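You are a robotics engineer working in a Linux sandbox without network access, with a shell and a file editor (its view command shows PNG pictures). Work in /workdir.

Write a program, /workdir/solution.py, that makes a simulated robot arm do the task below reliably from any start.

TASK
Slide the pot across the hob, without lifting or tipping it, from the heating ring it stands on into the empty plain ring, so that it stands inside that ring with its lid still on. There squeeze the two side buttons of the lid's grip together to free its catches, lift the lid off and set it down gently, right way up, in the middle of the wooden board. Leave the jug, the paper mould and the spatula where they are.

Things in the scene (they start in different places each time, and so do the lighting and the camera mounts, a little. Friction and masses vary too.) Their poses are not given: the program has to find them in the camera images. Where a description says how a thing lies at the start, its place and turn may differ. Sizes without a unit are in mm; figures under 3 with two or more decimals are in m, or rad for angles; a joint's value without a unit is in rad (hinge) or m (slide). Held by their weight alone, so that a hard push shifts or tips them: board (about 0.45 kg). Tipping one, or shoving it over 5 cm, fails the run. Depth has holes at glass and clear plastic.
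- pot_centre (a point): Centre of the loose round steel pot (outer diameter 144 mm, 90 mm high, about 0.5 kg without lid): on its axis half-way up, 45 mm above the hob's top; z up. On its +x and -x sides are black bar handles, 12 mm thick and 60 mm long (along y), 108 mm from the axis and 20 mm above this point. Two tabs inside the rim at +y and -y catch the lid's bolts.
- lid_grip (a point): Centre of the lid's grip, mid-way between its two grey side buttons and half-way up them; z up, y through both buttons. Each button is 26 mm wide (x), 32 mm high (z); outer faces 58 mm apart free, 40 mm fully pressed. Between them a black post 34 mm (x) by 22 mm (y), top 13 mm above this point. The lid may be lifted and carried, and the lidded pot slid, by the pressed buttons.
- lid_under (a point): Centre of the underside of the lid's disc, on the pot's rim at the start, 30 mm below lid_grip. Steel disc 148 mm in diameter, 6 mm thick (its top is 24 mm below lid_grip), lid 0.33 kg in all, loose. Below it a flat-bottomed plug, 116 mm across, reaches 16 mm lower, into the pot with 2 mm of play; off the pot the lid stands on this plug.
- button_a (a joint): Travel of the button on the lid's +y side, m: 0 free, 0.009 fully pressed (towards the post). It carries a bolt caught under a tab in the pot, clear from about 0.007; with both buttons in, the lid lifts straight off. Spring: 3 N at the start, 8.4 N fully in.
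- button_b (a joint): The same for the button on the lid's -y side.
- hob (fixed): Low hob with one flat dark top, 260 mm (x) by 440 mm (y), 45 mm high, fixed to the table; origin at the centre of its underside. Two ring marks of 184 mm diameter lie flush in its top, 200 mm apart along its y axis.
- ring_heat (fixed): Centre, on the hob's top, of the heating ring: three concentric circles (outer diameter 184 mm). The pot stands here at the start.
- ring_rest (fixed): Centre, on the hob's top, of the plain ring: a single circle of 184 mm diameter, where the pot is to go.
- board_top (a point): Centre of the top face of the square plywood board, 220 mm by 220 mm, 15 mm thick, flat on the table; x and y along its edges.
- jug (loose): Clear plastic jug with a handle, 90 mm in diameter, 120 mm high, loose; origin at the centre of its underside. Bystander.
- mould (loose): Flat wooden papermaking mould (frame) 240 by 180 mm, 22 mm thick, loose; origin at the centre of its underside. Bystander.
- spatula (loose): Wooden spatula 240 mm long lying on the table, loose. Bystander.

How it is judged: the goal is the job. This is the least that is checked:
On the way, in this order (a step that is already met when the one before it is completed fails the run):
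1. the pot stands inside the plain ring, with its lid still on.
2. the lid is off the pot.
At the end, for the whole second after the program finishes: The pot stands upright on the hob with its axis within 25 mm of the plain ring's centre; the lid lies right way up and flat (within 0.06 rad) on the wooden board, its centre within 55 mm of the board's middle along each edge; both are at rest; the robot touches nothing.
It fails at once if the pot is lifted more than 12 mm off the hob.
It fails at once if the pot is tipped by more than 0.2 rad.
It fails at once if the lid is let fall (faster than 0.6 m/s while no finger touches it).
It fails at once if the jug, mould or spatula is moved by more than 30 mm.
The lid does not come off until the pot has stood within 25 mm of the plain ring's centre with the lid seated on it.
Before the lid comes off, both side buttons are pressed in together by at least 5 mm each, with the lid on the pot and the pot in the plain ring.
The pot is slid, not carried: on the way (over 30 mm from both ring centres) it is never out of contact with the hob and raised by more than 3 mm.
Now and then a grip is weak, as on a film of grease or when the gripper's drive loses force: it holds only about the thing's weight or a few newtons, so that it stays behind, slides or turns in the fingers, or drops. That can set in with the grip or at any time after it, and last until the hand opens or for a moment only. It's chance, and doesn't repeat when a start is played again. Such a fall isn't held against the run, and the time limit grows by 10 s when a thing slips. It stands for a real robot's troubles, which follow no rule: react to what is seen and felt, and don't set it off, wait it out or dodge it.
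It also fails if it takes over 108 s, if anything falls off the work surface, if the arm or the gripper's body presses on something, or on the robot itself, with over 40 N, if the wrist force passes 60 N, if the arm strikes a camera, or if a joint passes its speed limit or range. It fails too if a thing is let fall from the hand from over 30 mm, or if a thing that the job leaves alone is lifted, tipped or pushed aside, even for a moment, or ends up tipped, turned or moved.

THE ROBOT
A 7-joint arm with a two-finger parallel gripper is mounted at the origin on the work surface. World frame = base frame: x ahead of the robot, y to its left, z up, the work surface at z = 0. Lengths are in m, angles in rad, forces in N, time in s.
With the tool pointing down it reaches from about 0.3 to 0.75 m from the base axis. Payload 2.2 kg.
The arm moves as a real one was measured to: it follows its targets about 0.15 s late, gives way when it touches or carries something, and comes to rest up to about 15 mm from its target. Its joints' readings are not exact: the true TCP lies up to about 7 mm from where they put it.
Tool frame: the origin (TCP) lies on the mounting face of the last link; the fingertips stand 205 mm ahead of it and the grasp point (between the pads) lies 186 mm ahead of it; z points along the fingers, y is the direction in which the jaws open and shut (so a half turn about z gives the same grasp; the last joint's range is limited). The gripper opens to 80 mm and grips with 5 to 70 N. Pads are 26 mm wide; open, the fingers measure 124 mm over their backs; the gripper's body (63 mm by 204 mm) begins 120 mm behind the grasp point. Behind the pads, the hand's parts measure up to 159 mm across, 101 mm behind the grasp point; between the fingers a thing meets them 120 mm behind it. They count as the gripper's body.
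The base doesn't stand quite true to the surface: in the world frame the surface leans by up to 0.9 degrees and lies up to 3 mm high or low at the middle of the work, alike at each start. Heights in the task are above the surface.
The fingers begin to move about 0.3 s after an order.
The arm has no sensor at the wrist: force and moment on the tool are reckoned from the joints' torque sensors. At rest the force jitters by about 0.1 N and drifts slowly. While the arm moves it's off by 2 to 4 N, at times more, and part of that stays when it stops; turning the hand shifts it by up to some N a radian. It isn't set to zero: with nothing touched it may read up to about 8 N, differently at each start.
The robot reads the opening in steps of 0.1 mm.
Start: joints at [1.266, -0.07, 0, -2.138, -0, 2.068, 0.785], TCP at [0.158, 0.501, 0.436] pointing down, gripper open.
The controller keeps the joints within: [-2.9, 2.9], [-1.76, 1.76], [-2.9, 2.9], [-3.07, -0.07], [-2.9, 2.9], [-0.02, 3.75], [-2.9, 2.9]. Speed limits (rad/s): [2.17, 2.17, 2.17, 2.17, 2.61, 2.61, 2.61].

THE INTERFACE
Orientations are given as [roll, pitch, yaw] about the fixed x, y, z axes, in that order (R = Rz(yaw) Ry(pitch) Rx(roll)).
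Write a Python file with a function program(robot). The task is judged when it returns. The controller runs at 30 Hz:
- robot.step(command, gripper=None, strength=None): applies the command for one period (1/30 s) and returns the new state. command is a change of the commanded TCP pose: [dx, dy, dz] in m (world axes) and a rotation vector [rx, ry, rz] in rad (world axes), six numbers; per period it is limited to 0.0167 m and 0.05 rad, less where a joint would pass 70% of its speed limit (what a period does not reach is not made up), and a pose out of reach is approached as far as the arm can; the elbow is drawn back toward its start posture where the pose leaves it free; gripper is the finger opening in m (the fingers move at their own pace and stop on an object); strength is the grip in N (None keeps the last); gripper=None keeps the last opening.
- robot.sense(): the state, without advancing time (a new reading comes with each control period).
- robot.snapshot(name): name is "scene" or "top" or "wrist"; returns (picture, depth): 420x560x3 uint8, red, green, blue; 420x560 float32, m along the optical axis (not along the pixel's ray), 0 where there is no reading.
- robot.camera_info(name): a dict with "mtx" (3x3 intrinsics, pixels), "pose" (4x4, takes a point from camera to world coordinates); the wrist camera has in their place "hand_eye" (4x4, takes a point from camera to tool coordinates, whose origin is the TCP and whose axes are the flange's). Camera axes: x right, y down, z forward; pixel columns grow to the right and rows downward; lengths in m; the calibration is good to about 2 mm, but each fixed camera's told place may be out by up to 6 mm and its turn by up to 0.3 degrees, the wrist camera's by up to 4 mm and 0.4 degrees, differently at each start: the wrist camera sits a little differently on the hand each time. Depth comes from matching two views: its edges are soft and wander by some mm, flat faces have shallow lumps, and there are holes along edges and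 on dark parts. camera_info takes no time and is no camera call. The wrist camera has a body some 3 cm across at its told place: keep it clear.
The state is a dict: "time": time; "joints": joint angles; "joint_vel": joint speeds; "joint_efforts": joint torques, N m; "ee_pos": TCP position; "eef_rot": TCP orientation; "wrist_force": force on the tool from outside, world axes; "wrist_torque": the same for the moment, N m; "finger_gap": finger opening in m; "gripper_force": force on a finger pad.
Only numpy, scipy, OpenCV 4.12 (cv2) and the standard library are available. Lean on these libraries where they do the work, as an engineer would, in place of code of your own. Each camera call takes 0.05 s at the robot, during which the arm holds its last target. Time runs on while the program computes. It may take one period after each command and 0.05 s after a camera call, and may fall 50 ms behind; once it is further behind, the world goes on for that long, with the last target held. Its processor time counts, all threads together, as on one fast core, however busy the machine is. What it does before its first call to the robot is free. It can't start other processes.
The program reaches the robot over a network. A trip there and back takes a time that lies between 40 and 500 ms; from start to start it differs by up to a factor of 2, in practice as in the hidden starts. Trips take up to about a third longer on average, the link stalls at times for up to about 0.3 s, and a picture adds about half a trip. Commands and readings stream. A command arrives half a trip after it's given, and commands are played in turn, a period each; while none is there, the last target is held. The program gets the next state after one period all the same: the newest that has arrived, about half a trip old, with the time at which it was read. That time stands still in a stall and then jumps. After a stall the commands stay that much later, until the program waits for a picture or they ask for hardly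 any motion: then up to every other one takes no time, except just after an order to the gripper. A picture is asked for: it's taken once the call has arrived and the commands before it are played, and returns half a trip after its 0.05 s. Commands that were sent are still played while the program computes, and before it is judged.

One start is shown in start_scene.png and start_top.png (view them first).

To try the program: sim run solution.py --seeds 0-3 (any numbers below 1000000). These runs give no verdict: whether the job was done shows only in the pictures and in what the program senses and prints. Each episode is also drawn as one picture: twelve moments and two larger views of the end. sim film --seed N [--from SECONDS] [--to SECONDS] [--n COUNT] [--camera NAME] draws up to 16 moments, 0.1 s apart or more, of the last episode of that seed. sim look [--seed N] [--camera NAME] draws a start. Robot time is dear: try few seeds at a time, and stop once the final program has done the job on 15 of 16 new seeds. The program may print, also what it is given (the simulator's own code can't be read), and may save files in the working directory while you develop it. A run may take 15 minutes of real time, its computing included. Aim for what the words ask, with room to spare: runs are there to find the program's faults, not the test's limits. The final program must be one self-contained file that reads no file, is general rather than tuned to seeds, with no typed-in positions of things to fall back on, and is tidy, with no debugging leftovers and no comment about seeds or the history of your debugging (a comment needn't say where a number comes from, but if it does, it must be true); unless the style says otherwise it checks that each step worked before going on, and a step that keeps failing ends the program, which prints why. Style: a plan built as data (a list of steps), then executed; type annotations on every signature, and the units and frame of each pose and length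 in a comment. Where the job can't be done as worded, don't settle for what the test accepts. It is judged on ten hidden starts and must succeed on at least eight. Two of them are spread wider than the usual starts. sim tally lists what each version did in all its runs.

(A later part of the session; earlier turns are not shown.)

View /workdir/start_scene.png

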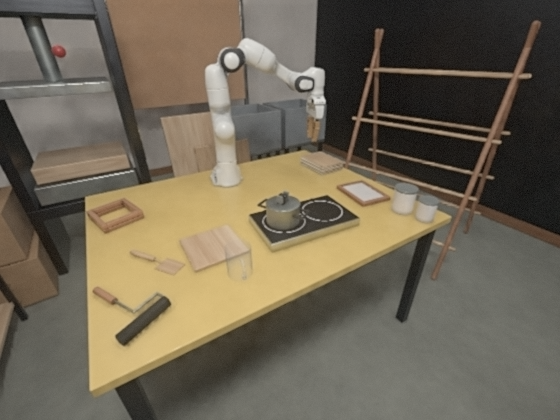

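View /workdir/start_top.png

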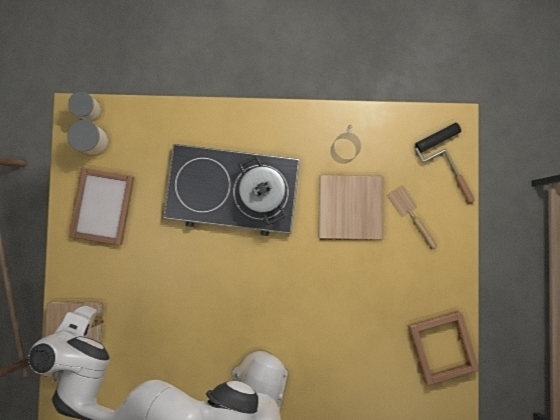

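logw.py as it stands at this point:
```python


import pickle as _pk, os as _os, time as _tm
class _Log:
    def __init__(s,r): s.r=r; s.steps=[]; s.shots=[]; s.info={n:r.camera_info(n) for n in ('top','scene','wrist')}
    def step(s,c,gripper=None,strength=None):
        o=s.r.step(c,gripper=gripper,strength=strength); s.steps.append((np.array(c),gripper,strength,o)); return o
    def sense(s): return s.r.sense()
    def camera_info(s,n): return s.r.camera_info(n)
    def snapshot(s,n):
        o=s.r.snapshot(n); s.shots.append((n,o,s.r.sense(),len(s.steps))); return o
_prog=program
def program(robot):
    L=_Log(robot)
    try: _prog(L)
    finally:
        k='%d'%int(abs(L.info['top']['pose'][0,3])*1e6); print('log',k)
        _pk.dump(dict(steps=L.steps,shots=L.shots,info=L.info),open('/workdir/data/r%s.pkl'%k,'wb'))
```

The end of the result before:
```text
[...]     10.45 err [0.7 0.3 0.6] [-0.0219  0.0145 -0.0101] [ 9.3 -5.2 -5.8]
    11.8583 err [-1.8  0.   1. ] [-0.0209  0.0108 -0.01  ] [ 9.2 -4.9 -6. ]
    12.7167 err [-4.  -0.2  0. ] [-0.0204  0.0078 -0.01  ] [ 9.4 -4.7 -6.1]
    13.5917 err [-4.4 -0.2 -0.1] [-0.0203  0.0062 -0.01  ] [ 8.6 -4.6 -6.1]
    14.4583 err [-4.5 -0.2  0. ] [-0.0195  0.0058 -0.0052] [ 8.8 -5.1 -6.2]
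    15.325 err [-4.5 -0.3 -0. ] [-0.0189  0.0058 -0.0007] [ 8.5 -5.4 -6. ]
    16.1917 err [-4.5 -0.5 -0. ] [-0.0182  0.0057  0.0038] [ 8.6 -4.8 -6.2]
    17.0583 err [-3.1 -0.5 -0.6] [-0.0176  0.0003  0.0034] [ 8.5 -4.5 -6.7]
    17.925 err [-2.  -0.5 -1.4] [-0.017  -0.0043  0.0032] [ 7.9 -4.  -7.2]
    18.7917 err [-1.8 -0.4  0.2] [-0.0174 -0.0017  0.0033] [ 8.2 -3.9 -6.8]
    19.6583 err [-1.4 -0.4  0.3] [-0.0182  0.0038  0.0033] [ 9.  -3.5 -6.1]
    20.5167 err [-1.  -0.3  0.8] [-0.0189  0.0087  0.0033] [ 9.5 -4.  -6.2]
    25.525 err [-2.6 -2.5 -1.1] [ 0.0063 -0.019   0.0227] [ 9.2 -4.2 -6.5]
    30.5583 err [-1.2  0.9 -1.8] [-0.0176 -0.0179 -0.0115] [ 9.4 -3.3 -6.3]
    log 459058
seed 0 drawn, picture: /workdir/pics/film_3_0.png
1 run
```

```bash
cd /workdir; cat > sh.py <<'E'
import cv2,numpy as np,pickle,sys
from scipy.spatial.transform import Rotation as Rot
d=pickle.load(open('data/r%s.pkl'%sys.argv[1],'rb'))
ims=[]
v,u=np.mgrid[:420,:560]
for n,(p,z),s,k in d['shots']:
    if n!='wrist': continue
    K=d['info'][n]['mtx'];E=np.eye(4);E[:3,:3]=Rot.from_euler('xyz',s['eef_rot']).as_matrix();E[:3,3]=s['ee_pos'];T=E@d['info'][n]['hand_eye']
    P=np.dstack([(u-K[0,2])/K[0,0]*z,(v-K[1,2])/K[1,1]*z,z])@T[:3,:3].T+T[:3,3]
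    h=cv2.applyColorMap(np.clip((P[...,2]+.01)/.2*255,0,255).astype('u1'),cv2.COLORMAP_TURBO);h[z==0]=0
    p=p[...,::-1].copy();cv2.putText(p,'%.1f'%s['time'],(5,20),0,.7,(0,0,255),2)
    ims.append(np.vstack([p,h]))
if len(sys.argv)>2: ims=[ims[int(i)] for i in sys.argv[2:]]
cv2.imwrite('m.png',np.hstack(ims))
E
python3 sh.py 459058 0 1 2 4
```

View /workdir/m.png

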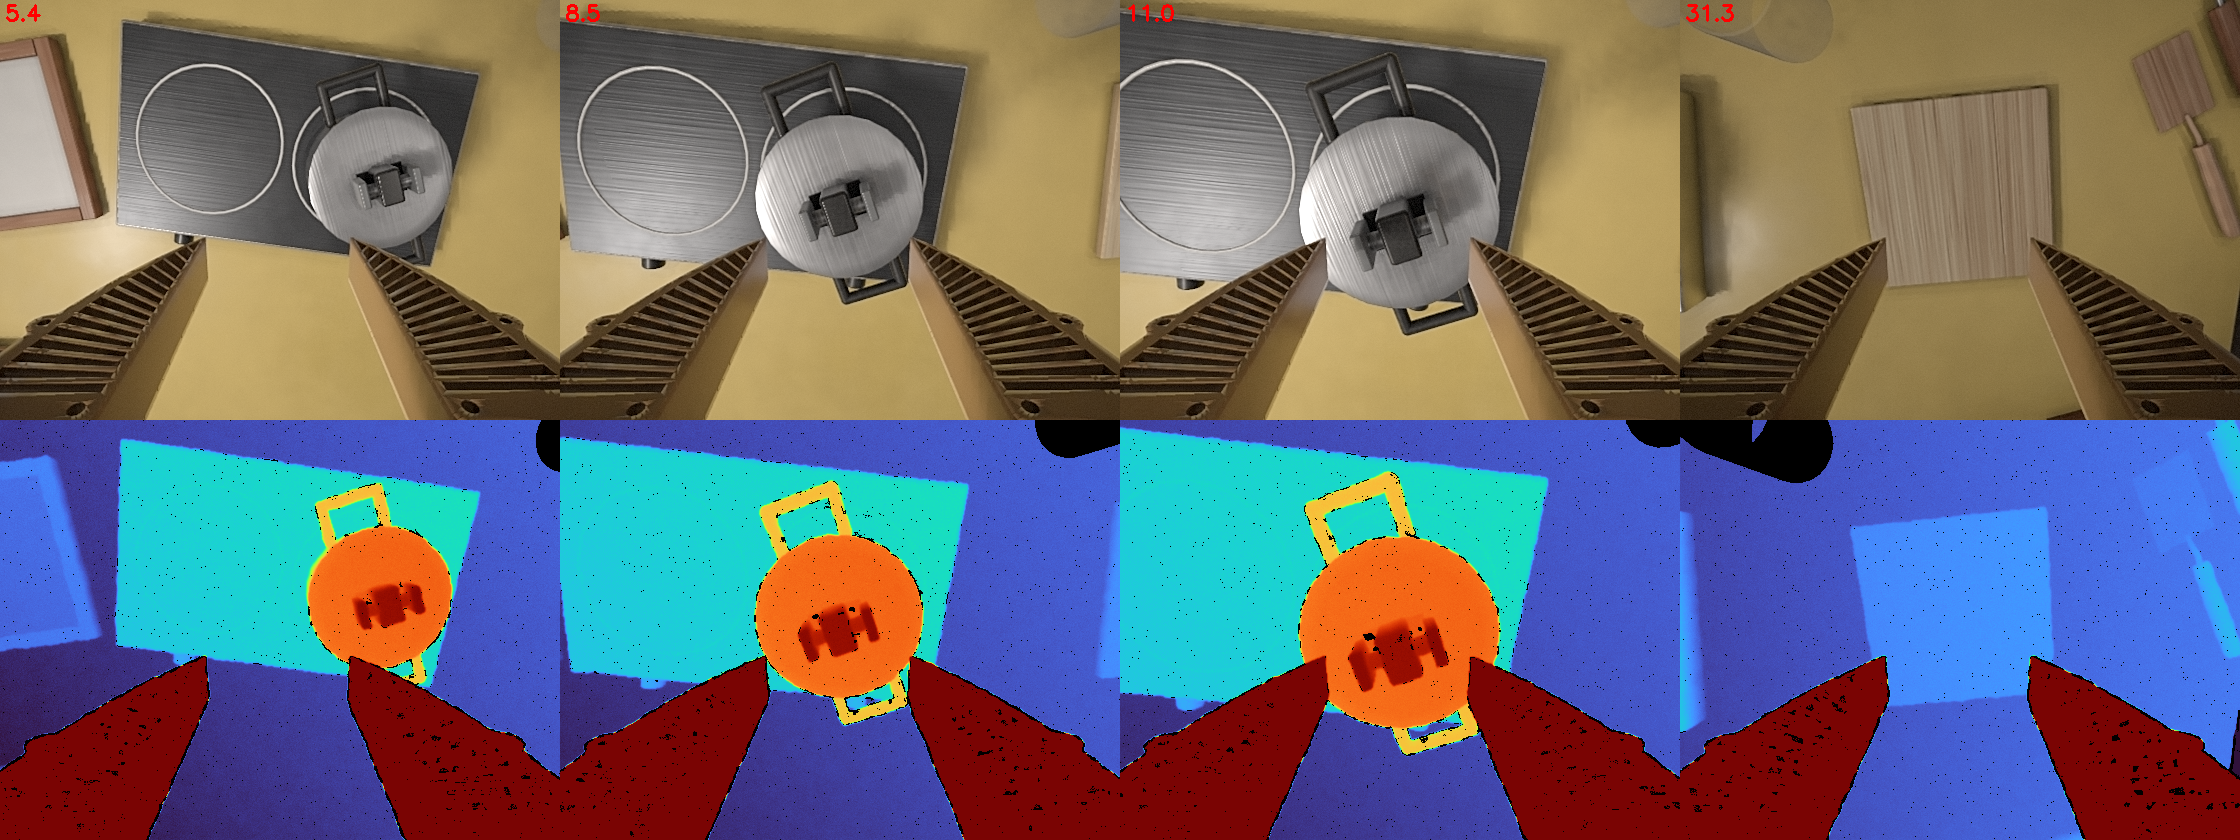

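```bash
cd /workdir; cat > p1.py <<'E'
"""Slide the lidded pot into the plain ring, unlatch its lid and set the lid on the board.

Lengths are in m, angles in rad, forces in N and times in s. Poses are in the world (base)
frame unless a comment names another. A hand pose is that of the grasp point between the pads,
with the tool's axes.
"""
from __future__ import annotations

from dataclasses import dataclass, field
from typing import Any, Callable

import cv2
import numpy as np
from scipy.spatial.transform import Rotation

cv2.setNumThreads(1)

Array = np.ndarray
UP = np.array([0.0, 0.0, 1.0])  # world z

# Things: sizes in m, each along the thing's own axes.
HOB_SIZE = (0.260, 0.440)
HOB_HEIGHT = 0.045
RING_RADIUS = 0.092
RING_OFFSET = 0.100  # from the hob's centre to either ring's, along the hob's y
POT_RADIUS = 0.072
POT_HEIGHT = 0.090
POT_REACH = 0.120  # from the pot's axis to the corners of its handles
LID_RADIUS = 0.074
GRIP_OVER_DISC = 0.024  # from the top of the lid's disc up to lid_grip
GRIP_OVER_RIM = 0.030  # from the pot's rim up to lid_grip, lid seated
GRIP_OVER_PLUG = 0.046  # from the plug's bottom up to lid_grip
BOARD_SIDE = 0.220
BOARD_HEIGHT = 0.015
JUG_HEIGHT = 0.120

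# Robot.
PERIOD = 1 / 30  # s
GRASP_POINT = np.array([0.0, 0.0, 0.186])  # m, tool frame
FINGERTIP_Z = 0.205  # m, tool frame
OPEN_GAP = 0.080  # m
PRESSED_GAP = 0.040  # m, over both buttons fully in
GRIP_FORCE = 45.0  # N

# Overhead relief map: world x down the rows, world y along the columns.
MAP_CELL = 0.005  # m
MAP_ORIGIN = np.array([0.0, -0.85])  # m, world xy of the first cell
MAP_SHAPE = (200, 340)  # cells


class StepFailed(Exception):
    """A step's check did not pass; the message says why."""


@dataclass(frozen=True)
class Pose:
    pos: Array  # m, world
    rot: Rotation  # own axes to world axes

    def axis(self, index: int) -> Array:
        return self.rot.as_matrix()[:, index]

    def shifted(self, offset: Array) -> Pose:
        """The pose moved by offset (m, world)."""
        return Pose(self.pos + offset, self.rot)

    def local(self, points: Array) -> Array:
        """World points (m) in this pose's frame."""
        return (points - self.pos) @ self.rot.as_matrix()

    def world(self, points: Array) -> Array:
        """Points (m) of this pose's frame in the world."""
        return points @ self.rot.as_matrix().T + self.pos

    def onto(self, point: Array) -> Array:
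        """A point (m, world) moved vertically into this pose's xy plane."""
        return point - UP * self.local(point)[2] / self.axis(2)[2]


def frame(pos: Array, z_axis: Array, y_hint: Array) -> Pose:
    """The pose at pos (m, world) with the given z axis and its y axis nearest to y_hint."""
    x_axis = np.cross(y_hint, z_axis)
    x_axis /= np.linalg.norm(x_axis)
    return Pose(pos, Rotation.from_matrix(np.c_[x_axis, np.cross(z_axis, x_axis), z_axis]))


def angle_between(a: Array, b: Array) -> float:
    """Angle (rad) between two unit vectors."""
    return float(np.arccos(np.clip(a @ b, -1.0, 1.0)))


def level_distance(a: Array, b: Array) -> float:
    """Horizontal distance (m) between two world points."""
    return float(np.linalg.norm((a - b)[:2]))


# ---------------------------------------------------------------- perception

@dataclass(frozen=True)
class View:
    gray: Array  # picture, float32
    depth: Array  # m along the optical axis, specks filled, 0 where there is no reading
    points: Array  # m, world, one per pixel
    valid: Array  # pixels with a reading that is not of the robot's fingers
    camera: Pose
    mtx: Array  # intrinsics, pixels


@dataclass(frozen=True)
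class Patch:
    plane: Pose  # origin at the patch's centroid, z its upward normal
    xy: Array  # m, the patch's points in the plane's frame, float32


def make_view(picture: Array, depth: Array, mtx: Array, camera: Pose, hand: Pose | None) -> View:
    """A picture as world points; hand is given for the wrist camera, to leave out the fingers."""
    depth = cv2.medianBlur(depth.astype(np.float32), 3)
    rows, cols = np.indices(depth.shape, dtype=np.float32)
    points = camera.world(np.dstack([(cols - mtx[0, 2]) / mtx[0, 0] * depth,
                                     (rows - mtx[1, 2]) / mtx[1, 1] * depth, depth]))
    valid = depth > 0
    if hand is not None:
        valid &= (points - hand.pos) @ hand.axis(2) > -0.025
    gray = cv2.cvtColor(picture, cv2.COLOR_RGB2GRAY).astype(np.float32)
    return View(gray, depth, points, valid, camera, mtx)


def fit_plane(points: Array, tolerance: float) -> Pose:
    """The plane through most of the points (m, world), refitted to those within tolerance (m)."""
    points = points[::max(1, len(points) // 4000)]
    near = points
    for _ in range(4):
        centre = near.mean(axis=0)
        normal = np.linalg.eigh(np.cov(near.T))[1][:, 0]
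        off = np.abs((points - centre) @ normal)
        near = points[off <= max(tolerance, np.median(off))]
    return frame(centre, normal * np.sign(normal[2]), np.array([0.0, 1.0, 0.0]))


def flat_patches(view: View) -> list[Patch]:
    """The flat faces in a wrist view that are within 60 degrees of level, largest first."""
    smooth = cv2.GaussianBlur(view.depth, (0, 0), 1.2)
    bend = np.abs(smooth - cv2.GaussianBlur(view.depth, (0, 0), 3.0))  # m
    flat = (view.valid & (bend < 0.0003 + 0.003 * view.depth ** 2)).astype(np.uint8)
    flat = cv2.morphologyEx(flat, cv2.MORPH_OPEN, np.ones((5, 5), np.uint8))
    _, labels, stats, _ = cv2.connectedComponentsWithStats(flat, connectivity=4)
    patches = []
    for label in 1 + np.argsort(-stats[1:, cv2.CC_STAT_AREA])[:12]:
        if stats[label, cv2.CC_STAT_AREA] < 1200:
            break
        core = labels == label
        plane = fit_plane(view.points[core], 0.0015)
        if plane.axis(2)[2] > 0.5:
            grown = cv2.dilate(core.astype(np.uint8), np.ones((17, 17), np.uint8)) > 0
            local = plane.local(view.points[grown & view.valid])
            patches.append(Patch(plane, local[np.abs(local[:, 2]) < 0.003, :2].astype(np.float32)))
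    return patches


def find_lid(view: View) -> Pose | None:
    """The pose of lid_grip (y through the buttons), if the lid is in view right way up."""
    for patch in flat_patches(view):
        centre, radius = cv2.minEnclosingCircle(cv2.convexHull(patch.xy) * 1000)  # mm
        if abs(radius / 1000 - LID_RADIUS) > 0.006:
            continue
        disc = Pose(patch.plane.world(np.r_[centre, 0.0] / 1000), patch.plane.rot)
        local = disc.local(view.points[view.valid])
        top = local[(np.hypot(local[:, 0], local[:, 1]) < 0.038)
                    & (np.abs(local[:, 2] - GRIP_OVER_DISC - 0.013) < 0.007), :2]
        if len(top) < 60:
            continue
        cells = np.unique(np.round(top / 0.0015), axis=0)
        along = np.linalg.eigh(np.cov(cells.T))[1][:, 1]
        return frame(disc.world(UP * GRIP_OVER_DISC), disc.axis(2), disc.rot.apply(np.r_[along, 0.0]))
    return None


def find_board(view: View, guess: Array) -> Pose | None:
    """The pose of board_top, if a square face of its size is seen near guess (m, world)."""
    for patch in flat_patches(view):
        centre, sides, turn = cv2.minAreaRect(cv2.convexHull(patch.xy) * 1000)  # mm, degrees
        pos = patch.plane.world(np.r_[centre, 0.0] / 1000)
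        if np.abs(np.array(sides) / 1000 - BOARD_SIDE).max() < 0.012 and level_distance(pos, guess) < 0.08:
            return Pose(pos, patch.plane.rot * Rotation.from_euler("z", turn, degrees=True))
    return None


def find_ring(view: View, guess: Array) -> Pose | None:
    """The centre of the ring mark near guess (m, world), with z normal to the hob's top."""
    offset = view.points - guess
    around = view.valid & (np.abs(offset[..., 2]) < 0.022) & (np.hypot(offset[..., 0], offset[..., 1]) < 0.16)
    if around.sum() < 2000:
        return None
    top = fit_plane(view.points[around], 0.0015)
    top = Pose(top.onto(guess), top.rot)
    on_top = around & (np.abs(top.local(view.points)[..., 2]) < 0.004)
    on_top = cv2.erode(on_top.astype(np.uint8), np.ones((5, 5), np.uint8))
    lines = cv2.morphologyEx(view.gray, cv2.MORPH_TOPHAT, np.ones((9, 9), np.uint8))
    lines = np.minimum(lines, 50.0) * on_top

    # Redraw the bright lines square-on to the hob, a pixel to the mm, and match a circle to them.
    half, search = 140, 40  # mm
    corner = view.camera.local(top.world(np.array([-half, -half, 0.0]) / 1000))
    axes = (view.camera.rot.inv() * top.rot).as_matrix()[:, :2] / 1000
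    sheet = cv2.warpPerspective(lines, view.mtx @ np.c_[axes, corner], (2 * half + 1,) * 2,
                                flags=cv2.INTER_LINEAR | cv2.WARP_INVERSE_MAP)
    radii = np.hypot(*(np.indices((2 * (half - search) + 1,) * 2) - (half - search)))
    circle = np.exp(-0.5 * ((radii - (RING_RADIUS * 1000 - 2)) / 1.5) ** 2).astype(np.float32)
    scores = cv2.matchTemplate(sheet, circle / circle.sum(), cv2.TM_CCORR)
    _, best, _, place = cv2.minMaxLoc(scores)
    if best < 1.7 * np.median(scores) + 2.0:
        return None
    return Pose(top.world(np.r_[np.array(place) - search, 0.0] / 1000), top.rot)


def finger_offset(view: View, hand: Pose) -> float:
    """How far (m, along tool y) the open fingers' middle appears off the tool's axis."""
    local = hand.local(view.points[view.depth > 0])
    side = local[(np.abs(local[:, 0]) < 0.007) & (np.abs(local[:, 2] + 0.03) < 0.025), 1]
    faces = [side[np.abs(side - sign * OPEN_GAP / 2) < 0.008] for sign in (1, -1)]
    if min(map(len, faces)) < 50:
        return 0.0
    return float(np.median(faces[0]) + np.median(faces[1])) / 2


def map_cells(points: Array) -> tuple[Array, Array]:
    """Relief map rows and columns of world points (m), clamped to the map's border."""
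    cells = np.round((points[..., :2] - MAP_ORIGIN) / MAP_CELL).astype(int)
    cells = np.clip(cells, 0, np.array(MAP_SHAPE) - 1)
    return cells[..., 0], cells[..., 1]


def relief_map(view: View, table: Pose) -> Array:
    """Mean height (m) above the table in each map cell, from the overhead view."""
    points = view.points[view.valid]
    total, count = np.zeros(MAP_SHAPE, np.float32), np.zeros(MAP_SHAPE, np.float32)
    np.add.at(total, map_cells(points), np.maximum(table.local(points)[:, 2], -0.01))
    np.add.at(count, map_cells(points), 1.0)
    return cv2.blur(total, (3, 3)) / np.maximum(cv2.blur(count, (3, 3)), 1e-3)


def match_rectangle(likeness: Array, size: tuple[float, float], table: Pose) -> tuple[Pose, float]:
    """The rectangle (size in m, along its x and y) best filled by likeness and free of it just outside.

    Returns its pose on the table and a score of at most 1.
    """
    reach = int((np.hypot(*size) / 2 + 0.03) / MAP_CELL)
    x, y = (np.indices((2 * reach + 1,) * 2) - reach) * MAP_CELL  # m
    best = (-np.inf, 0.0, (0, 0))
    for yaw in np.arange(0.0, np.pi / 2 if size[0] == size[1] else np.pi, np.radians(4)):
        beyond = np.maximum(np.abs(x * np.cos(yaw) + y * np.sin(yaw)) - size[0] / 2,
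                            np.abs(y * np.cos(yaw) - x * np.sin(yaw)) - size[1] / 2)  # m
        inside, border = beyond < 0, (beyond > 0.003) & (beyond < 0.025)
        kernel = (inside / inside.sum() - border / border.sum()).astype(np.float32)
        _, score, _, place = cv2.minMaxLoc(cv2.filter2D(likeness, -1, kernel, borderType=cv2.BORDER_CONSTANT))
        best = max(best, (score, yaw, place))
    score, yaw, (col, row) = best
    pos = table.onto(np.r_[MAP_ORIGIN + MAP_CELL * np.array([row, col]), 0.0])
    return Pose(pos, Rotation.from_euler("z", yaw)), score
E
cat > t1.py <<'E'
from p1 import *
import pickle,sys,time,glob
def views(d):
    for n,(p,z),s,k in d['shots']:
        I=d['info'][n]
        if n=='wrist':
            R=Rotation.from_euler('xyz',s['eef_rot']);tcp=Pose(s['ee_pos'],R);he=I['hand_eye']
            hand=Pose(tcp.world(GRASP_POINT),R)
            yield n,s,make_view(p,z,I['mtx'],Pose(tcp.world(he[:3,3]),R*Rotation.from_matrix(he[:3,:3])),hand),hand
        else: yield n,s,make_view(p,z,I['mtx'],Pose(I['pose'][:3,3],Rotation.from_matrix(I['pose'][:3,:3])),None),None
def f(P): return None if P is None else ((P.pos*1e3).round(1).tolist(),P.rot.as_euler('xyz',degrees=True).round(1).tolist())
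if __name__=='__main__':
  d=pickle.load(open('data/r%s.pkl'%sys.argv[1],'rb'))
  ims=[]
  for n,s,v,hand in views(d):
    t=time.process_time()
    if n=='top':
        table=fit_plane(v.points[v.valid&(abs(v.points[...,2])<.03)],.007)
        rel=relief_map(v,table)
        hob,sc=match_rectangle(((rel>.03)&(rel<.2)).astype('f4'),HOB_SIZE,table);print('hob',f(hob),sc)
        b,sc=match_rectangle(((rel>.008)&(rel<.028)).astype('f4'),(BOARD_SIDE,)*2,table);print('board',f(b),sc)
        rings=[hob.world(np.array([0,k*.1,.045])) for k in (1,-1)]
    else:
        print('lid',f(find_lid(v)),time.process_time()-t);print('  board',f(find_board(v,b.pos)),'fo',finger_offset(v,hand))
        for r in rings: print('  ring',f(find_ring(v,r)))
        bend=np.abs(cv2.GaussianBlur(v.depth,(0,0),1.2)-cv2.GaussianBlur(v.depth,(0,0),3.))
        ims.append(((bend<0.0003 + 0.003 * v.depth ** 2)*255).astype('u1'))
        print('  ',[(len(p.xy),round(cv2.minEnclosingCircle(p.xy*1000)[1],1)) for p in flat_patches(v)])
    print(time.process_time()-t)
  cv2.imwrite('m.png',np.hstack(ims[:4]))
E
python3 t1.py 459058
```

View /workdir/m.png

```text
hob ([535.0, 145.0, -1.1], [0.0, 0.0, 172.0]) 0.9595997333526611
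board ([505.0, -390.0, 5.3], [0.0, 0.0, 0.0]) 0.9512436389923096
0.789254913
lid ([514.3, 46.3, 171.1], [-1.2, -0.4, 16.9]) 0.16897260000000003
  board None fo 0.0015381439525223202
  ring ([524.1, 41.0, 51.2], [-1.0, -0.8, -0.0])
  ring ([546.9, 236.0, 48.1], [-1.0, -0.8, 0.0])
   [(57096, 477.1), (40531, 196.8), (31610, 237.2), (9868, 139.4), (11760, 174.6), (12306, 73.5), (4720, 73.0)]
2.5055452799999998
lid ([510.2, 45.3, 170.6], [-1.1, -0.2, 18.2]) 0.13723818199999993
  board None fo 0.0015830102978334482
  ring ([520.1, 38.0, 50.7], [-1.1, -0.7, 0.0])
  ring ([542.9, 237.0, 47.3], [-1.1, -0.7, 0.0])
   [(59666, 426.7), (45526, 187.1), (26270, 205.6), (17096, 73.3), (10302, 111.3), (5767, 104.6), (1771, 82.6)]
1.9341418170000004
lid ([509.6, 46.0, 170.6], [-1.1, -0.2, 18.3]) 0.14906929300000016
  board None fo 0.001560108193597181
  ring ([520.1, 39.0, 50.8], [-1.0, -0.6, 0.0])
  ring ([541.9, 237.0, 47.4], [-1.1, -0.6, 0.0])
   [(56671, 376.0), (48330, 178.3), (22020, 176.4), (22610, 73.7), (12845, 98.4), (2988, 64.4)]
1.7257901820000008
lid None 0.1419236099999992
  board None fo 0.0015752545343321045
  ring ([525.1, 43.0, 51.3], [-0.8, -0.8, 0.0])
  ring ([548.9, 238.0, 48.7], [-0.8, -0.9, 0.0])
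   [(65768, 190.9), (31931, 284.0), (20615, 149.7), (25521, 172.6), (12004, 71.2), (3721, 88.6)]
3.064614493999999
lid None 0.1170817779999993
  board ([497.8, -399.8, 26.7], [-1.3, 0.0, 5.1]) fo 0.0016055318958003023
  ring None
  ring None
   [(107430, 387.6), (32243, 147.9), (26915, 184.1)]
8.145899626
```

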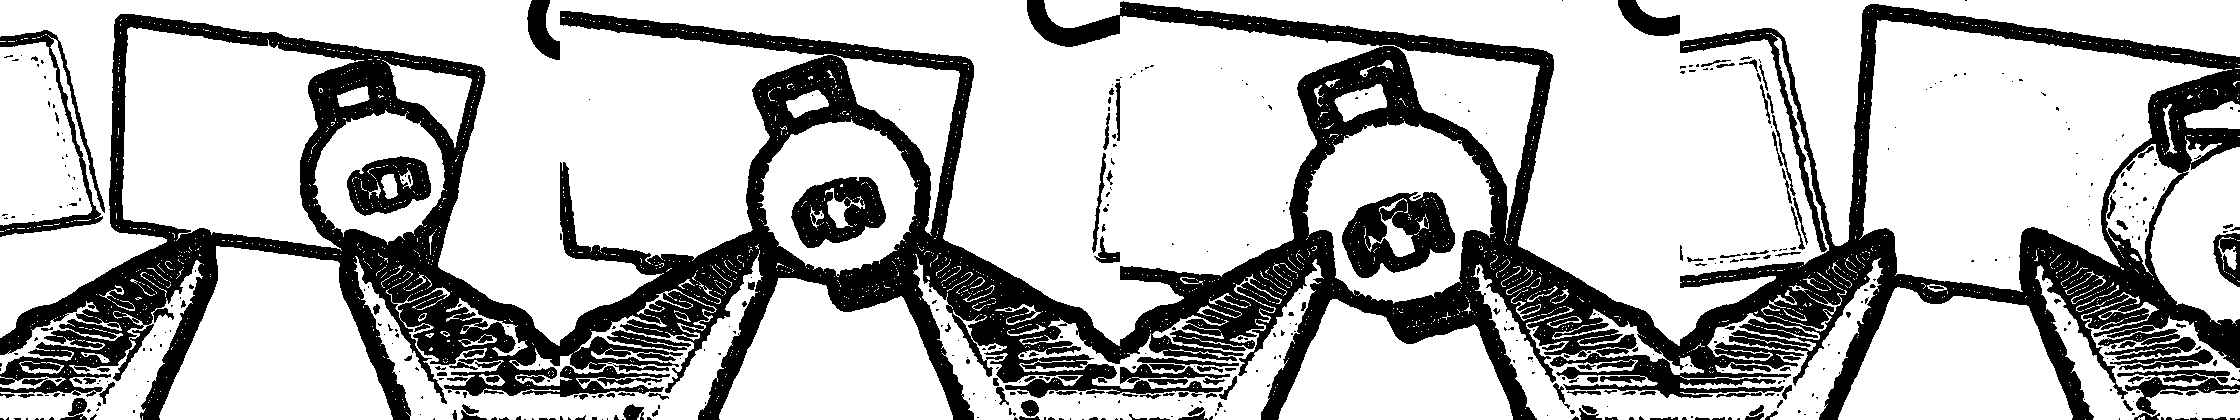

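```bash
cd /workdir; python3 - <<'E'
s=open('p1.py').read()
s=s.replace("return (points - self.pos) @ self.rot.as_matrix()",'return np.einsum("...i,ij->...j", points - self.pos, self.rot.as_matrix())')
s=s.replace("return points @ self.rot.as_matrix().T + self.pos",'return np.einsum("...j,ij->...i", points, self.rot.as_matrix()) + self.pos')
s=s.replace("valid &= (points - hand.pos) @ hand.axis(2) > -0.025","""x, y, z = np.moveaxis(hand.local(points), -1, 0)
        valid &= (z > 0.022) | ((z > -0.025) & ((np.abs(x) > 0.016) | (np.abs(y) < 0.034)))""")
s=s.replace('''def find_ring(view: View, guess: Array) -> Pose | None:
    """The centre of the ring mark near guess (m, world), with z normal to the hob's top."""
    offset = view.points - guess
    around = view.valid & (np.abs(offset[..., 2]) < 0.022) & (np.hypot(offset[..., 0], offset[..., 1]) < 0.16)
    if around.sum() < 2000:
        return None
    top = fit_plane(view.points[around], 0.0015)
    top = Pose(top.onto(guess), top.rot)
    on_top = around & (np.abs(top.local(view.points)[..., 2]) < 0.004)
''','''def find_surface(view: View, guess: Array, radius: float, band: float) -> Pose | None:
    """The level face seen within radius (m) of guess (m, world) and band (m) of its height."""
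    x, y, z = np.moveaxis(view.points - guess, -1, 0)
    around = view.valid & (np.abs(z) < band) & (np.hypot(x, y) < radius)
    if around.sum() < 1500:
        return None
    plane = fit_plane(view.points[around], 0.0015)
    return Pose(plane.onto(guess), plane.rot)


def find_ring(view: View, guess: Array) -> Pose | None:
    """The centre of the ring mark near guess (m, world), with z normal to the hob's top."""
    top = find_surface(view, guess, 0.16, 0.022)
    if top is None:
        return None
    on_top = view.valid & (np.abs(top.local(view.points)[..., 2]) < 0.004)
''')
s=s[:s.index("def map_cells")]+s[s.index("def map_cells"):]
open('p1.py','w').write(s)
E
cat > p2.py <<'E'


# ---------------------------------------------------------------- motion

class Arm:
    """Moves the hand, trimming its command so that the measured pose meets the target."""

    def __init__(self, robot: Any) -> None:
        self.robot = robot
        self.state = robot.sense()
        self.sent = self.tcp()  # the commanded TCP pose
        self.target = self.hand()  # where the hand is to be
        self.trim = np.zeros(6)  # added to the TCP's command: m and rotation vector in rad, world axes
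        self.trips: list[float] = []  # s, round trips of the link, timed on camera calls
        self.camera_shift = np.zeros(3)  # m, tool frame: correction of the wrist camera's told place

    def tcp(self) -> Pose:
        return Pose(np.array(self.state["ee_pos"]), Rotation.from_euler("xyz", self.state["eef_rot"]))

    def hand(self) -> Pose:
        tcp = self.tcp()
        return Pose(tcp.world(GRASP_POINT), tcp.rot)

    def gap(self) -> float:
        """Finger opening, m."""
        return float(self.state["finger_gap"])

    def lag(self) -> float:
        """Time (s) from a command until its effect is read."""
        return 0.2 + float(np.median(self.trips))

    def error(self) -> Array:
        """Target less measured hand pose: m and rotation vector in rad, world axes."""
        hand = self.hand()
        return np.r_[self.target.pos - hand.pos, (self.target.rot * hand.rot.inv()).as_rotvec()]

    def tick(self, free: Array | None = None, gripper: float | None = None) -> None:
        """One period; free (6x6) projects the error onto the directions to be trimmed."""
        pos = self.target.world(-GRASP_POINT) + self.trim[:3]
        rot = Rotation.from_rotvec(self.trim[3:]) * self.target.rot
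        command = np.r_[pos - self.sent.pos, (rot * self.sent.rot.inv()).as_rotvec()]
        command /= max(1.0, np.linalg.norm(command[:3]) / 0.016, np.linalg.norm(command[3:]) / 0.048)
        self.sent = Pose(self.sent.pos + command[:3], Rotation.from_rotvec(command[3:]) * self.sent.rot)
        before = self.state["time"]
        self.state = self.robot.step(command, gripper=gripper, strength=GRIP_FORCE)
        if free is not None and self.state["time"] > before:
            self.trim += 0.65 / self.lag() * PERIOD * (free @ self.error())
            self.trim = np.clip(self.trim, -TRIM_LIMIT, TRIM_LIMIT)

    def hold(self, seconds: float, free: Array | None = None) -> None:
        for _ in range(round(seconds / PERIOD)):
            self.tick(free)

    def move(self, goal: Pose, speed: float, free: Array = ALL_AXES, wait: bool = True,
             stop: Callable[[], bool] | None = None) -> bool:
        """Go straight to goal at a mean speed (m/s); False if stop() cut the move short.

        Readings trail the command, so only the error across the path is trimmed on the way.
        With wait, the readings have caught up on return.
        """
        start = self.target
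        shift, turn = goal.pos - start.pos, (goal.rot * start.rot.inv()).as_rotvec()
        across = np.eye(6)
        for part, change, least in ((slice(0, 3), shift, 0.001), (slice(3, 6), turn, 0.02)):
            if np.linalg.norm(change) > least:
                across[part, part] -= np.outer(change, change) / (change @ change)
        seconds = max(np.linalg.norm(shift) / speed, np.linalg.norm(turn) / TURN_SPEED,
                      np.sqrt(5 * np.linalg.norm(shift) / ACCELERATION), 0.3)
        count = int(np.ceil(seconds / PERIOD))
        for i in range(1, count + 1 + wait * round(self.lag() / PERIOD)):
            share = (1 - np.cos(np.pi * min(i / count, 1.0))) / 2
            self.target = Pose(start.pos + share * shift, Rotation.from_rotvec(share * turn) * start.rot)
            self.tick(free @ across)
            if stop is not None and stop():
                return False
        return True

    def settle(self, tolerance: float, timeout: float, free: Array = ALL_AXES) -> None:
        """Trim until the hand is within tolerance (m) and 0.015 rad of its target, or timeout (s)."""
        for _ in range(round(timeout / PERIOD)):
            error = free @ self.error()
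            if np.linalg.norm(error[:3]) < tolerance and np.linalg.norm(error[3:]) < 0.015:
                return
            self.tick(free)

    def adopt(self) -> None:
        """Take the measured pose as the target, without changing the command."""
        self.trim += np.r_[self.target.world(-GRASP_POINT) - self.tcp().pos, self.error()[3:]]
        self.target = self.hand()

    def set_fingers(self, opening: float) -> float:
        """Order an opening (m), wait for the fingers to stop and return the gap (m)."""
        self.tick(gripper=opening)
        self.hold(self.lag() + 0.3)
        gap, since = self.gap(), self.state["time"]
        for _ in range(round(4.0 / PERIOD)):
            self.tick()
            if abs(self.gap() - gap) > 0.0003:
                gap, since = self.gap(), self.state["time"]
            if self.state["time"] - since > 0.3 or abs(self.gap() - opening) < 0.001:
                break
        return self.gap()

    def vertical_force(self) -> float:
        """Force on the tool (N, world z), averaged at rest; only changes in it mean anything."""
        readings = []
        for _ in range(6):
            self.tick()
            readings.append(self.state["wrist_force"][2])
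        return float(np.mean(readings))

    def look(self, name: str = "wrist") -> View:
        """A view from the named camera; the arm is to be at rest."""
        before = self.robot.sense()["time"]
        picture, depth = self.robot.snapshot(name)
        self.state = self.robot.sense()
        self.trips.append((self.state["time"] - before - 0.05) / 1.5)
        info = self.robot.camera_info(name)
        if name != "wrist":
            camera = Pose(info["pose"][:3, 3], Rotation.from_matrix(info["pose"][:3, :3]))
            return make_view(picture, depth, info["mtx"], camera, None)
        tcp, mount = self.tcp(), info["hand_eye"]
        camera = Pose(tcp.world(mount[:3, 3] + self.camera_shift), tcp.rot * Rotation.from_matrix(mount[:3, :3]))
        return make_view(picture, depth, info["mtx"], camera, self.hand())


# ---------------------------------------------------------------- steps

@dataclass
class Job:
    """The arm and what is known of the scene."""
    arm: Arm
    ring: Pose = field(init=False)  # ring_rest, z normal to the hob
    board: Pose = field(init=False)  # board_top
    lid: Pose = field(init=False)  # lid_grip, as last seen
    lid_in_hand: Pose = field(init=False)  # lid_grip in the hand's frame, as last seen


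def require(passed: bool, why: str) -> None:
    if not passed:
        raise StepFailed(why)


def buttons_pressed(arm: Arm) -> bool:
    """Whether the fingers hold both buttons far enough in for the bolts to be clear."""
    return PRESSED_GAP - 0.004 < arm.gap() < PRESSED_GAP + 0.002


def outward_y(point: Array) -> Array:
    """The tool's y axis (world) that leaves the last joint mid-range with the hand down over point."""
    return np.cross(point, UP) / np.linalg.norm(point[:2])


def grasp_pose(lid: Pose) -> Pose:
    """The hand pose that puts the pads on the lid's buttons."""
    through = lid.axis(1) * np.sign(lid.axis(1) @ outward_y(lid.pos))
    return frame(lid.world(UP * 0.001), -lid.axis(2), through)


def hand_for(job: Job, lid: Pose) -> Pose:
    """The hand pose that brings the held lid to the given pose."""
    rot = lid.rot * job.lid_in_hand.rot.inv()
    return Pose(lid.pos - rot.apply(job.lid_in_hand.pos), rot)


def view_from_above(job: Job, point: Array) -> View:
    """Rise clear of everything, then look down on point (m, world) from the viewing height."""
    arm = job.arm
    if arm.target.pos[2] < TRAVEL_HEIGHT - 0.01:
        arm.move(Pose(np.r_[arm.target.pos[:2], TRAVEL_HEIGHT], arm.target.rot), FAST, wait=False)
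    distance = np.linalg.norm(point[:2])
    spot = np.r_[point[:2] / distance * np.clip(distance - 0.02, 0.33, 0.68), VIEW_HEIGHT]
    arm.move(frame(spot, -UP, outward_y(spot)), FAST, wait=False)
    arm.hold(0.45)
    return arm.look()


def see_lid(job: Job) -> View:
    """Measure the lid from where the hand is."""
    view = job.arm.look()
    lid = find_lid(view)
    require(lid is not None, "the wrist camera does not show the lid right way up")
    job.lid = lid
    hand = job.arm.hand()
    job.lid_in_hand = Pose(hand.local(lid.pos), hand.rot.inv() * lid.rot)
    print('   lid', job.arm.state['time'], (lid.pos*1e3).round(1), lid.rot.as_euler('xyz',degrees=True).round(1), 'inhand', (job.lid_in_hand.pos*1e3).round(1), job.lid_in_hand.rot.as_euler('xyz',degrees=True).round(1), 'err', (job.arm.error()*1e3).round(1))  # DBG
    return view


def let_go(job: Job) -> None:
    """Open the fingers and back straight off the lid's grip."""
    arm = job.arm
    require(arm.set_fingers(OPEN_GAP) > OPEN_GAP - 0.005, "the fingers do not open")
    arm.move(arm.target.shifted(-HOVER * arm.target.axis(2)), MEDIUM, wait=False)
    arm.hold(0.4)


def survey(job: Job) -> None:
    """Find the hob, the pot, the empty ring and the board roughly, from overhead."""
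    view = job.arm.look("top")
    table = fit_plane(view.points[view.valid & (np.abs(view.points[..., 2]) < 0.03)], 0.007)
    relief = relief_map(view, table)  # m
    hob, score = match_rectangle((relief > 0.03) & (relief < 0.2), HOB_SIZE, table)
    require(score > 0.6, "the overhead camera does not show the hob")
    board, score = match_rectangle((relief > 0.008) & (relief < 0.028), (BOARD_SIDE, BOARD_SIDE), table)
    require(score > 0.5, "the overhead camera does not show the board")
    rings = [hob.world(np.array([0.0, side * RING_OFFSET, HOB_HEIGHT])) for side in (1, -1)]
    heights = cv2.blur(relief, (13, 13))
    empty, taken = sorted(rings, key=lambda centre: heights[map_cells(centre)])
    require(heights[map_cells(taken)] > heights[map_cells(empty)] + POT_HEIGHT / 2, "no pot stands on the hob")
    job.ring = Pose(empty, hob.rot)
    job.lid = Pose(taken + UP * (POT_HEIGHT + GRIP_OVER_RIM), hob.rot)
    job.board = board.shifted(UP * BOARD_HEIGHT)


def measure_ring(job: Job) -> None:
    """Centre the wrist camera on the fingers and measure the plain ring while it is empty."""
    view = view_from_above(job, job.ring.pos)
    ring = find_ring(view, job.ring.pos)
    require(ring is not None, "the wrist camera does not show the plain ring")
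    shift = np.array([0.0, -finger_offset(view, job.arm.hand()), 0.0])  # m, tool frame
    job.arm.camera_shift += shift
    job.ring = ring.shifted(job.arm.hand().rot.apply(shift))
    print('   ring', (job.ring.pos*1e3).round(1), shift, job.arm.lag())  # DBG


def measure_board(job: Job) -> None:
    board = find_board(view_from_above(job, job.board.pos), job.board.pos)
    require(board is not None, "the wrist camera does not show the board")
    print('   board', (job.board.pos*1e3).round(1), (board.pos*1e3).round(1))  # DBG
    job.board = board


def locate_lid(job: Job) -> None:
    """Look for the lid where it was last, then along its way from the ring to the board."""
    for point in (job.lid.pos, (job.ring.pos + job.board.pos) / 2, job.board.pos, job.ring.pos):
        lid = find_lid(view_from_above(job, point))
        if lid is not None:
            job.lid = lid
            return
    raise StepFailed("the lid is nowhere to be seen right way up")


def hover_over_lid(job: Job) -> None:
    """Line the open hand up above the lid's grip and measure it closely."""
    grasp = grasp_pose(job.lid)
    job.arm.move(grasp.shifted(-HOVER * grasp.axis(2)), FAST)
    job.arm.settle(0.003, 1.0)
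    see_lid(job)


def squeeze_buttons(job: Job) -> None:
    """Come down astride the grip and press both buttons in."""
    arm = job.arm
    grasp = grasp_pose(job.lid)
    arm.move(grasp.shifted(-0.045 * grasp.axis(2)), MEDIUM, wait=False)
    arm.move(grasp, SLOW)
    arm.settle(0.002, 1.5)
    try:
        for _ in range(3):
            see_lid(job)
            miss = np.abs(arm.hand().local(grasp_pose(job.lid).pos))  # m, tool axes
            if (miss < GRASP_TOLERANCE).all():
                break
            arm.move(grasp_pose(job.lid), SLOW)
            arm.settle(0.0015, 1.5)
        require((miss < 2 * GRASP_TOLERANCE).all(), "the fingers do not line up with the buttons")
        gap = arm.set_fingers(0.0)
        print('   gap', gap, arm.state['gripper_force'], (arm.error()*1e3).round(1))  # DBG
        require(buttons_pressed(arm), f"the buttons are not pressed in: gap {gap * 1000:.1f} mm")
    except StepFailed:
        let_go(job)
        raise


def slide_pot(job: Job) -> None:
    """Slide the pot by the lid's buttons into the plain ring, bearing down lightly, and let go."""
    arm = job.arm
    shift = job.ring.pos - job.ring.onto(job.lid.pos)
    arm.adopt()
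    arm.move(arm.target.shifted(-UP * BEAR_DOWN), SLOW, ON_SURFACE, wait=False)
    held = arm.move(arm.target.shifted(shift), SLIDE, ON_SURFACE, stop=lambda: not buttons_pressed(arm))
    if held:
        arm.settle(0.002, 1.5, ON_SURFACE)
    else:
        arm.hold(arm.lag())
    job.lid = Pose(arm.hand().world(job.lid_in_hand.pos), job.lid.rot)
    let_go(job)
    require(held, "the grip gave way while sliding")


def check_pot(job: Job) -> None:
    """The pot is to stand in the plain ring with its lid seated."""
    view = see_lid(job)
    ring = find_ring(view, job.ring.pos)
    if ring is None or level_distance(ring.pos, job.ring.pos) > 0.012:
        ring = job.ring
    offset = ring.local(job.lid.pos)  # m, ring frame
    print('   pot in ring', (offset*1e3).round(1), ((ring.pos-job.ring.pos)*1e3).round(1))  # DBG
    job.ring = ring
    require(np.hypot(*offset[:2]) < 0.008, f"the pot is {np.hypot(*offset[:2]) * 1000:.0f} mm off the ring's centre")
    require(abs(offset[2] - POT_HEIGHT - GRIP_OVER_RIM) < 0.005, "the lid is not seated on the pot")


def lift_lid(job: Job) -> None:
    """Lift the lid clear of what it lies on; if the grip is not sound, put it back and let go."""
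    arm = job.arm
    arm.adopt()
    start, gripped = arm.target, job.lid_in_hand.pos
    f0 = arm.vertical_force()  # DBG
    sound = arm.move(start.shifted(UP * 0.035), SLOW, stop=lambda: not buttons_pressed(arm))
    print('   lift force', arm.vertical_force() - f0)  # DBG
    try:
        require(sound, f"the grip gave way on lifting: gap {arm.gap() * 1000:.1f} mm")
        see_lid(job)
        require(job.lid_in_hand.pos[2] - gripped[2] < 0.005 and buttons_pressed(arm), "the lid slips in the fingers")
    except StepFailed:
        if arm.gap() > PRESSED_GAP - 0.004:
            sunk = max(job.lid_in_hand.pos[2] - gripped[2], 0.0)  # m
            arm.move(start.shifted(UP * min(sunk, 0.035)), SLOW, stop=lambda: arm.gap() < PRESSED_GAP - 0.004)
        let_go(job)
        raise


def lid_on_board(job: Job, clearance: float) -> Pose:
    """The lid's pose flat over the board's middle, its plug clearance (m) above it, not turned."""
    return frame(job.board.world(UP * (GRIP_OVER_PLUG + clearance)), job.board.axis(2), job.lid.axis(1))


def carry_lid(job: Job) -> None:
    """Carry the lid over everything in the way to just above the board's middle."""
    arm = job.arm
    low = hand_for(job, lid_on_board(job, 0.025))
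    route = [low]
    if np.abs(job.board.local(job.lid.pos)[:2]).max() > BOARD_SIDE / 2 - 0.03:
        height = max(arm.target.pos[2], job.ring.pos[2] + POT_HEIGHT + GRIP_OVER_PLUG + 0.018)  # m, world z
        route = [Pose(np.r_[arm.target.pos[:2], height], arm.target.rot), Pose(np.r_[low.pos[:2], height], low.rot), low]
    for waypoint in route:
        if not arm.move(waypoint, FAST, wait=waypoint is low, stop=lambda: arm.gap() < 0.015):
            job.lid = Pose(arm.hand().pos, job.lid.rot)
            let_go(job)
            raise StepFailed("the lid slipped out of the fingers")


def set_lid_down(job: Job) -> None:
    """Lower the lid until the board takes its weight, and let go."""
    arm = job.arm
    try:
        view = see_lid(job)
        require(np.linalg.norm(job.lid_in_hand.pos) < 0.04, "the lid slipped out of the fingers")
        job.board = find_surface(view, job.board.pos, BOARD_SIDE / 2, 0.008) or job.board
        hanging = arm.vertical_force()
        arm.move(hand_for(job, lid_on_board(job, 0.004)), SLOW, wait=False)
        for depth in (0.005, 0.009, 0.013):  # m commanded below touch-down; the arm gives way
            arm.move(hand_for(job, lid_on_board(job, -depth)), CREEP, NO_AXES)
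            borne = arm.vertical_force() - hanging  # N
            print('   borne', borne, (arm.error()*1e3).round(1))  # DBG
            if borne > 2.5:
                break
        require(borne > 2.5 or arm.gap() < 0.015, "the board does not take the lid's weight")
    finally:
        let_go(job)


def check_lid(job: Job) -> None:
    """The lid is to lie flat in the middle of the board."""
    view = view_from_above(job, job.board.pos)
    job.board = find_board(view, job.board.pos) or job.board
    lid = find_lid(view)
    require(lid is not None, "the wrist camera does not show the lid on the board")
    job.lid = lid
    offset, tilt = job.board.local(lid.pos), angle_between(lid.axis(2), job.board.axis(2))  # m, board frame; rad
    print('   lid on board', (offset*1e3).round(1), tilt)  # DBG
    require(np.abs(offset[:2]).max() < 0.025, "the lid is off the board's middle")
    require(tilt < 0.04 and abs(offset[2] - GRIP_OVER_PLUG) < 0.006, "the lid does not lie flat on the board")


def check_open_pot(job: Job) -> None:
    """The open pot is to stand inside the plain ring still."""
    view = view_from_above(job, job.ring.pos)
    ring = find_ring(view, job.ring.pos) or job.ring
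    local = ring.local(view.points[view.valid])
    rim = local[(np.abs(local[:, 2] - POT_HEIGHT) < 0.008) & (np.hypot(local[:, 0], local[:, 1]) < 0.15), :2]
    require(len(rim) > 50, "the wrist camera does not show the pot's rim")
    centre, _ = cv2.minEnclosingCircle(rim.astype(np.float32) * 1000)  # mm, ring frame
    print('   open pot', centre, _, len(rim))  # DBG
    require(np.hypot(*centre) / 1000 < RING_RADIUS - POT_RADIUS, "the pot has left the plain ring")


# ---------------------------------------------------------------- plan

@dataclass(frozen=True)
class Step:
    name: str
    action: Callable[[Job], None]  # raises StepFailed if its check does not pass
    resume_at: str | None = None  # the step to go on from after a failure; by default this one
    only_on_retry: bool = False  # passed over unless a failure leads here


PLAN = [
    Step("survey the table", survey),
    Step("measure the plain ring", measure_ring),
    Step("measure the board", measure_board),
    Step("find the lidded pot", locate_lid),
    Step("line up over the pot", hover_over_lid, "find the lidded pot"),
    Step("grip the pot by the buttons", squeeze_buttons, "line up over the pot"),
    Step("slide the pot", slide_pot, "line up over the pot"),
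    Step("check the pot is in the ring", check_pot, "line up over the pot"),
    Step("find the lid again", locate_lid, only_on_retry=True),
    Step("line up over the lid", hover_over_lid, "find the lid again", only_on_retry=True),
    Step("free the catches", squeeze_buttons, "line up over the lid"),
    Step("lift the lid", lift_lid, "line up over the lid"),
    Step("carry the lid", carry_lid, "find the lid again"),
    Step("set the lid down", set_lid_down, "find the lid again"),
    Step("check the lid is on the board", check_lid, "find the lid again"),
    Step("check the open pot", check_open_pot),
]
MAX_FAILURES = 3  # of one step


def execute(plan: list[Step], job: Job) -> None:
    names = [step.name for step in plan]
    failures = dict.fromkeys(names, 0)
    index, retrying = 0, False
    while index < len(plan):
        step = plan[index]
        if retrying or not step.only_on_retry:
            try:
                print(f"{job.arm.state['time']:5.1f} s  {step.name}")  # DBG
                step.action(job)
            except StepFailed as failure:
                failures[step.name] += 1
                print(f"{job.arm.state['time']:.1f} s: '{step.name}' failed: {failure}")
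                if failures[step.name] == MAX_FAILURES:
                    print(f"Giving up: '{step.name}' failed {MAX_FAILURES} times.")
                    return
                index, retrying = names.index(step.resume_at or step.name), True
                continue
            retrying = retrying and step.only_on_retry
        index += 1
    print(f"{job.arm.state['time']:.1f} s: done, the pot is in the plain ring and its lid on the board.")


def program(robot: Any) -> None:
    execute(PLAN, Job(Arm(robot)))
E
python3 - <<'E'
s=open('/workdir/p1.py').read()
s=s.replace('''GRIP_FORCE = 45.0  # N
''','''GRIP_FORCE = 45.0  # N
GRASP_TOLERANCE = np.array([0.004, 0.0035, 0.004])  # m, tool axes

# Motion.
FAST, MEDIUM, SLIDE, SLOW, CREEP = 0.25, 0.10, 0.05, 0.035, 0.012  # mean speeds, m/s
TURN_SPEED = 0.7  # mean, rad/s
ACCELERATION = 1.0  # peak, m/s^2
VIEW_HEIGHT = 0.32  # m, world z of the grasp point for wide wrist views
TRAVEL_HEIGHT = 0.24  # m, world z of the grasp point above which the fingers clear everything
HOVER = 0.085  # m above the grip for close wrist views
BEAR_DOWN = 0.003  # m commanded below the gripping height while sliding; the arm gives way
TRIM_LIMIT = np.array([0.025, 0.025, 0.025, 0.08, 0.08, 0.08])  # m and rad, world axes
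# Directions (x, y, z, rx, ry, rz, world) in which the pose error is trimmed away.
ALL_AXES = np.eye(6)
ON_SURFACE = np.diag([1.0, 1.0, 0.0, 1.0, 1.0, 1.0])
NO_AXES = np.zeros((6, 6))
''')
s=s.replace("cv2.filter2D(likeness, -1, kernel,","cv2.filter2D(likeness.astype(np.float32), -1, kernel,")
open('/workdir/work.py','w').write(s+open('/workdir/p2.py').read())
E
sed -i 's/from p1 import/from work import/' t1.py; python3 t1.py 459058 | grep -v '^  '; cat work.py logw.py > dev.py; sim run dev.py --seeds 0
```

```text
hob ([535.0, 145.0, -1.1], [0.0, 0.0, 172.0]) 0.9595997333526611
board ([505.0, -390.0, 5.3], [0.0, 0.0, 0.0]) 0.9512436389923096
0.425182017
lid ([514.3, 46.3, 171.1], [-1.2, -0.4, 16.9]) 0.09693948099999972
1.7475493759999998
lid ([510.2, 45.3, 170.6], [-1.1, -0.2, 18.2]) 0.08158694300000002
1.2030154840000002
lid ([509.6, 46.0, 170.6], [-1.1, -0.2, 18.3]) 0.07725590400000026
0.9717535280000007
lid None 0.0797704579999996
2.216267439
lid None 0.05147644200000023
8.606539791000001
seed 0: ran (71.52 s, 1.25 s of it while the program computed)
  peaks (forces smoothed over 0.04 s; joint_speed as a share of its limit): {'wrist_N': 9.03, 'joint_speed': 0.4}
  printed:
      0.0 s  survey the table
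      0.4 s  measure the plain ring
       ring [547.3 237.5  48.3] [ 0.        -0.0015658  0.       ] 0.4694333333333334
      3.5 s  measure the board
       board [ 505.  -390.    20.3] [ 496.8 -396.9   26.2]
      7.1 s  find the lidded pot
      9.8 s  line up over the pot
       lid 12.225 [509.4  46.5 170.5] [-1.2 -0.1 19.4] inhand [-1.3 -0.7 86.6] [-179.8   -0.4   -1.7] err [-0.6 -0.7 -0.7  0.2  6.2  2.7]
     12.2 s  grip the pot by the buttons
       lid 15.9833 [513.2  49.4 170.6] [-1.2  0.6 19. ] inhand [ 5.1 -1.6  1.2] [179.9  -0.8   1. ] err [ 0.5  0.4 -0.3 -1.3 -0.3 -9.6]
       lid 18.35 [516.3  50.5 171. ] [-1.2  0.8 18.5] inhand [ 2.2 -0.5 -0.1] [-179.8   -0.9    0.3] err [-1.2  0.1  0.6 -1.8 14.1  2.4]
       gap 0.036608 44.98994752764702 [-1.7  0.1  0.3 -1.6 14.5  2.4]
     19.8 s  slide the pot
     28.0 s  check the pot is in the ring
       lid 28.575 [541.7 233.6 168.5] [-1.1 -0.3 20.1] inhand [-11.1  -0.5  81. ] [-178.9   -0.2   -1.3] err [-5.7 -1.3  1.1 10.8 10.   1.3]
       pot in ring [ -6.1  -8.8 120.1] [2.  3.  0.1]
    28.6 s: 'check the pot is in the ring' failed: the pot is 11 mm off the ring's centre
     28.6 s  line up over the pot
       lid 31.0833 [541.9 233.1 169.2] [-1.1 -0.3 20.5] inhand [-0.2  3.  84.8] [-179.9    0.4   -0.9] err [ 0.2 -2.6  0.6  2.8 -4.7  9.3]
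     31.1 s  grip the pot by the buttons
       lid 35.4333 [544.3 236.5 169.5] [-1.   0.5 21.2] inhand [ 3.5 -2.6  0.3] [179.9  -0.8  -0.4] err [-0.1  0.3  0.4 -1.7 -1.5 -4.7]
       gap 0.036864 44.86774832010269 [ 0.2  0.5  0.  -2.4 -0.7 -4.2]
     37.0 s  slide the pot
     42.0 s  check the pot is in the ring
       lid 42.5583 [547.3 237.2 168.5] [-1.1 -0.3 21.7] inhand [-6.  -0.7 83.8] [179.9  -1.3  -0.8] err [-4.9 -1.5 -0.3 -6.7 21.4 -2.4]
       pot in ring [ -0.3  -5.2 120.1] [ 0.  0. -0.]
     42.6 s  free the catches
       lid 46.95 [549.3 239.2 169.6] [-1.   0.4 19.6] inhand [ 2.7 -1.4 -0.6] [180.   -0.7   2.1] err [ 0.   0.3  0.5 -1.9 -1.7 -0.6]
       gap 0.036864 44.78096544742584 [ 0.4  0.6  0.2 -2.2 -0.8 -0.5]
     48.5 s  lift the lid
       lift force -2.694780990806022
       lid 51.0333 [544.7 235.2 197.2] [-1.  -0.4 21.9] inhand [1.3 0.  0.5] [-180.    -0.5   -0.2] err [ 3.5  1.8  6.7 -3.6 10.   0.7]
     51.0 s  carry the lid
     55.2 s  set the lid down
       lid 55.775 [ 501.6 -398.9   91.1] [ 0.1 -0.  16.9] inhand [-0.1 -0.5  0.5] [-180.    -0.5    5.3] err [ -6.7   3.4   6.  -22.6  -5.9  -9.4]
       borne 13.451101847833133 [ -2.5  -0.5  -5.4 -14.5   9.4 -18.1]
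     60.5 s  check the lid is on the board
       lid on board [-1.2 -1.3 46. ] 0.0014830498920176665
     63.8 s  check the open pot
       open pot (-34.573768615722656, 5.066388130187988) 109.21586608886719 2408
    67.3 s: 'check the open pot' failed: the pot has left the plain ring
     67.3 s  check the open pot
       open pot (-34.69899368286133, 0.06475971639156342) 109.05606842041016 2369
    68.6 s: 'check the open pot' failed: the pot has left the plain ring
     68.6 s  check the open pot
       open pot (-30.831756591796875, 3.662210464477539) 105.71237182617188 2403
    70.0 s: 'check the open pot' failed: the pot has left the plain ring
    Giving up: 'check the open pot' failed 3 times.
    log 459058
seed 0 drawn, picture: /workdir/pics/film_4_0.png
1 run
```

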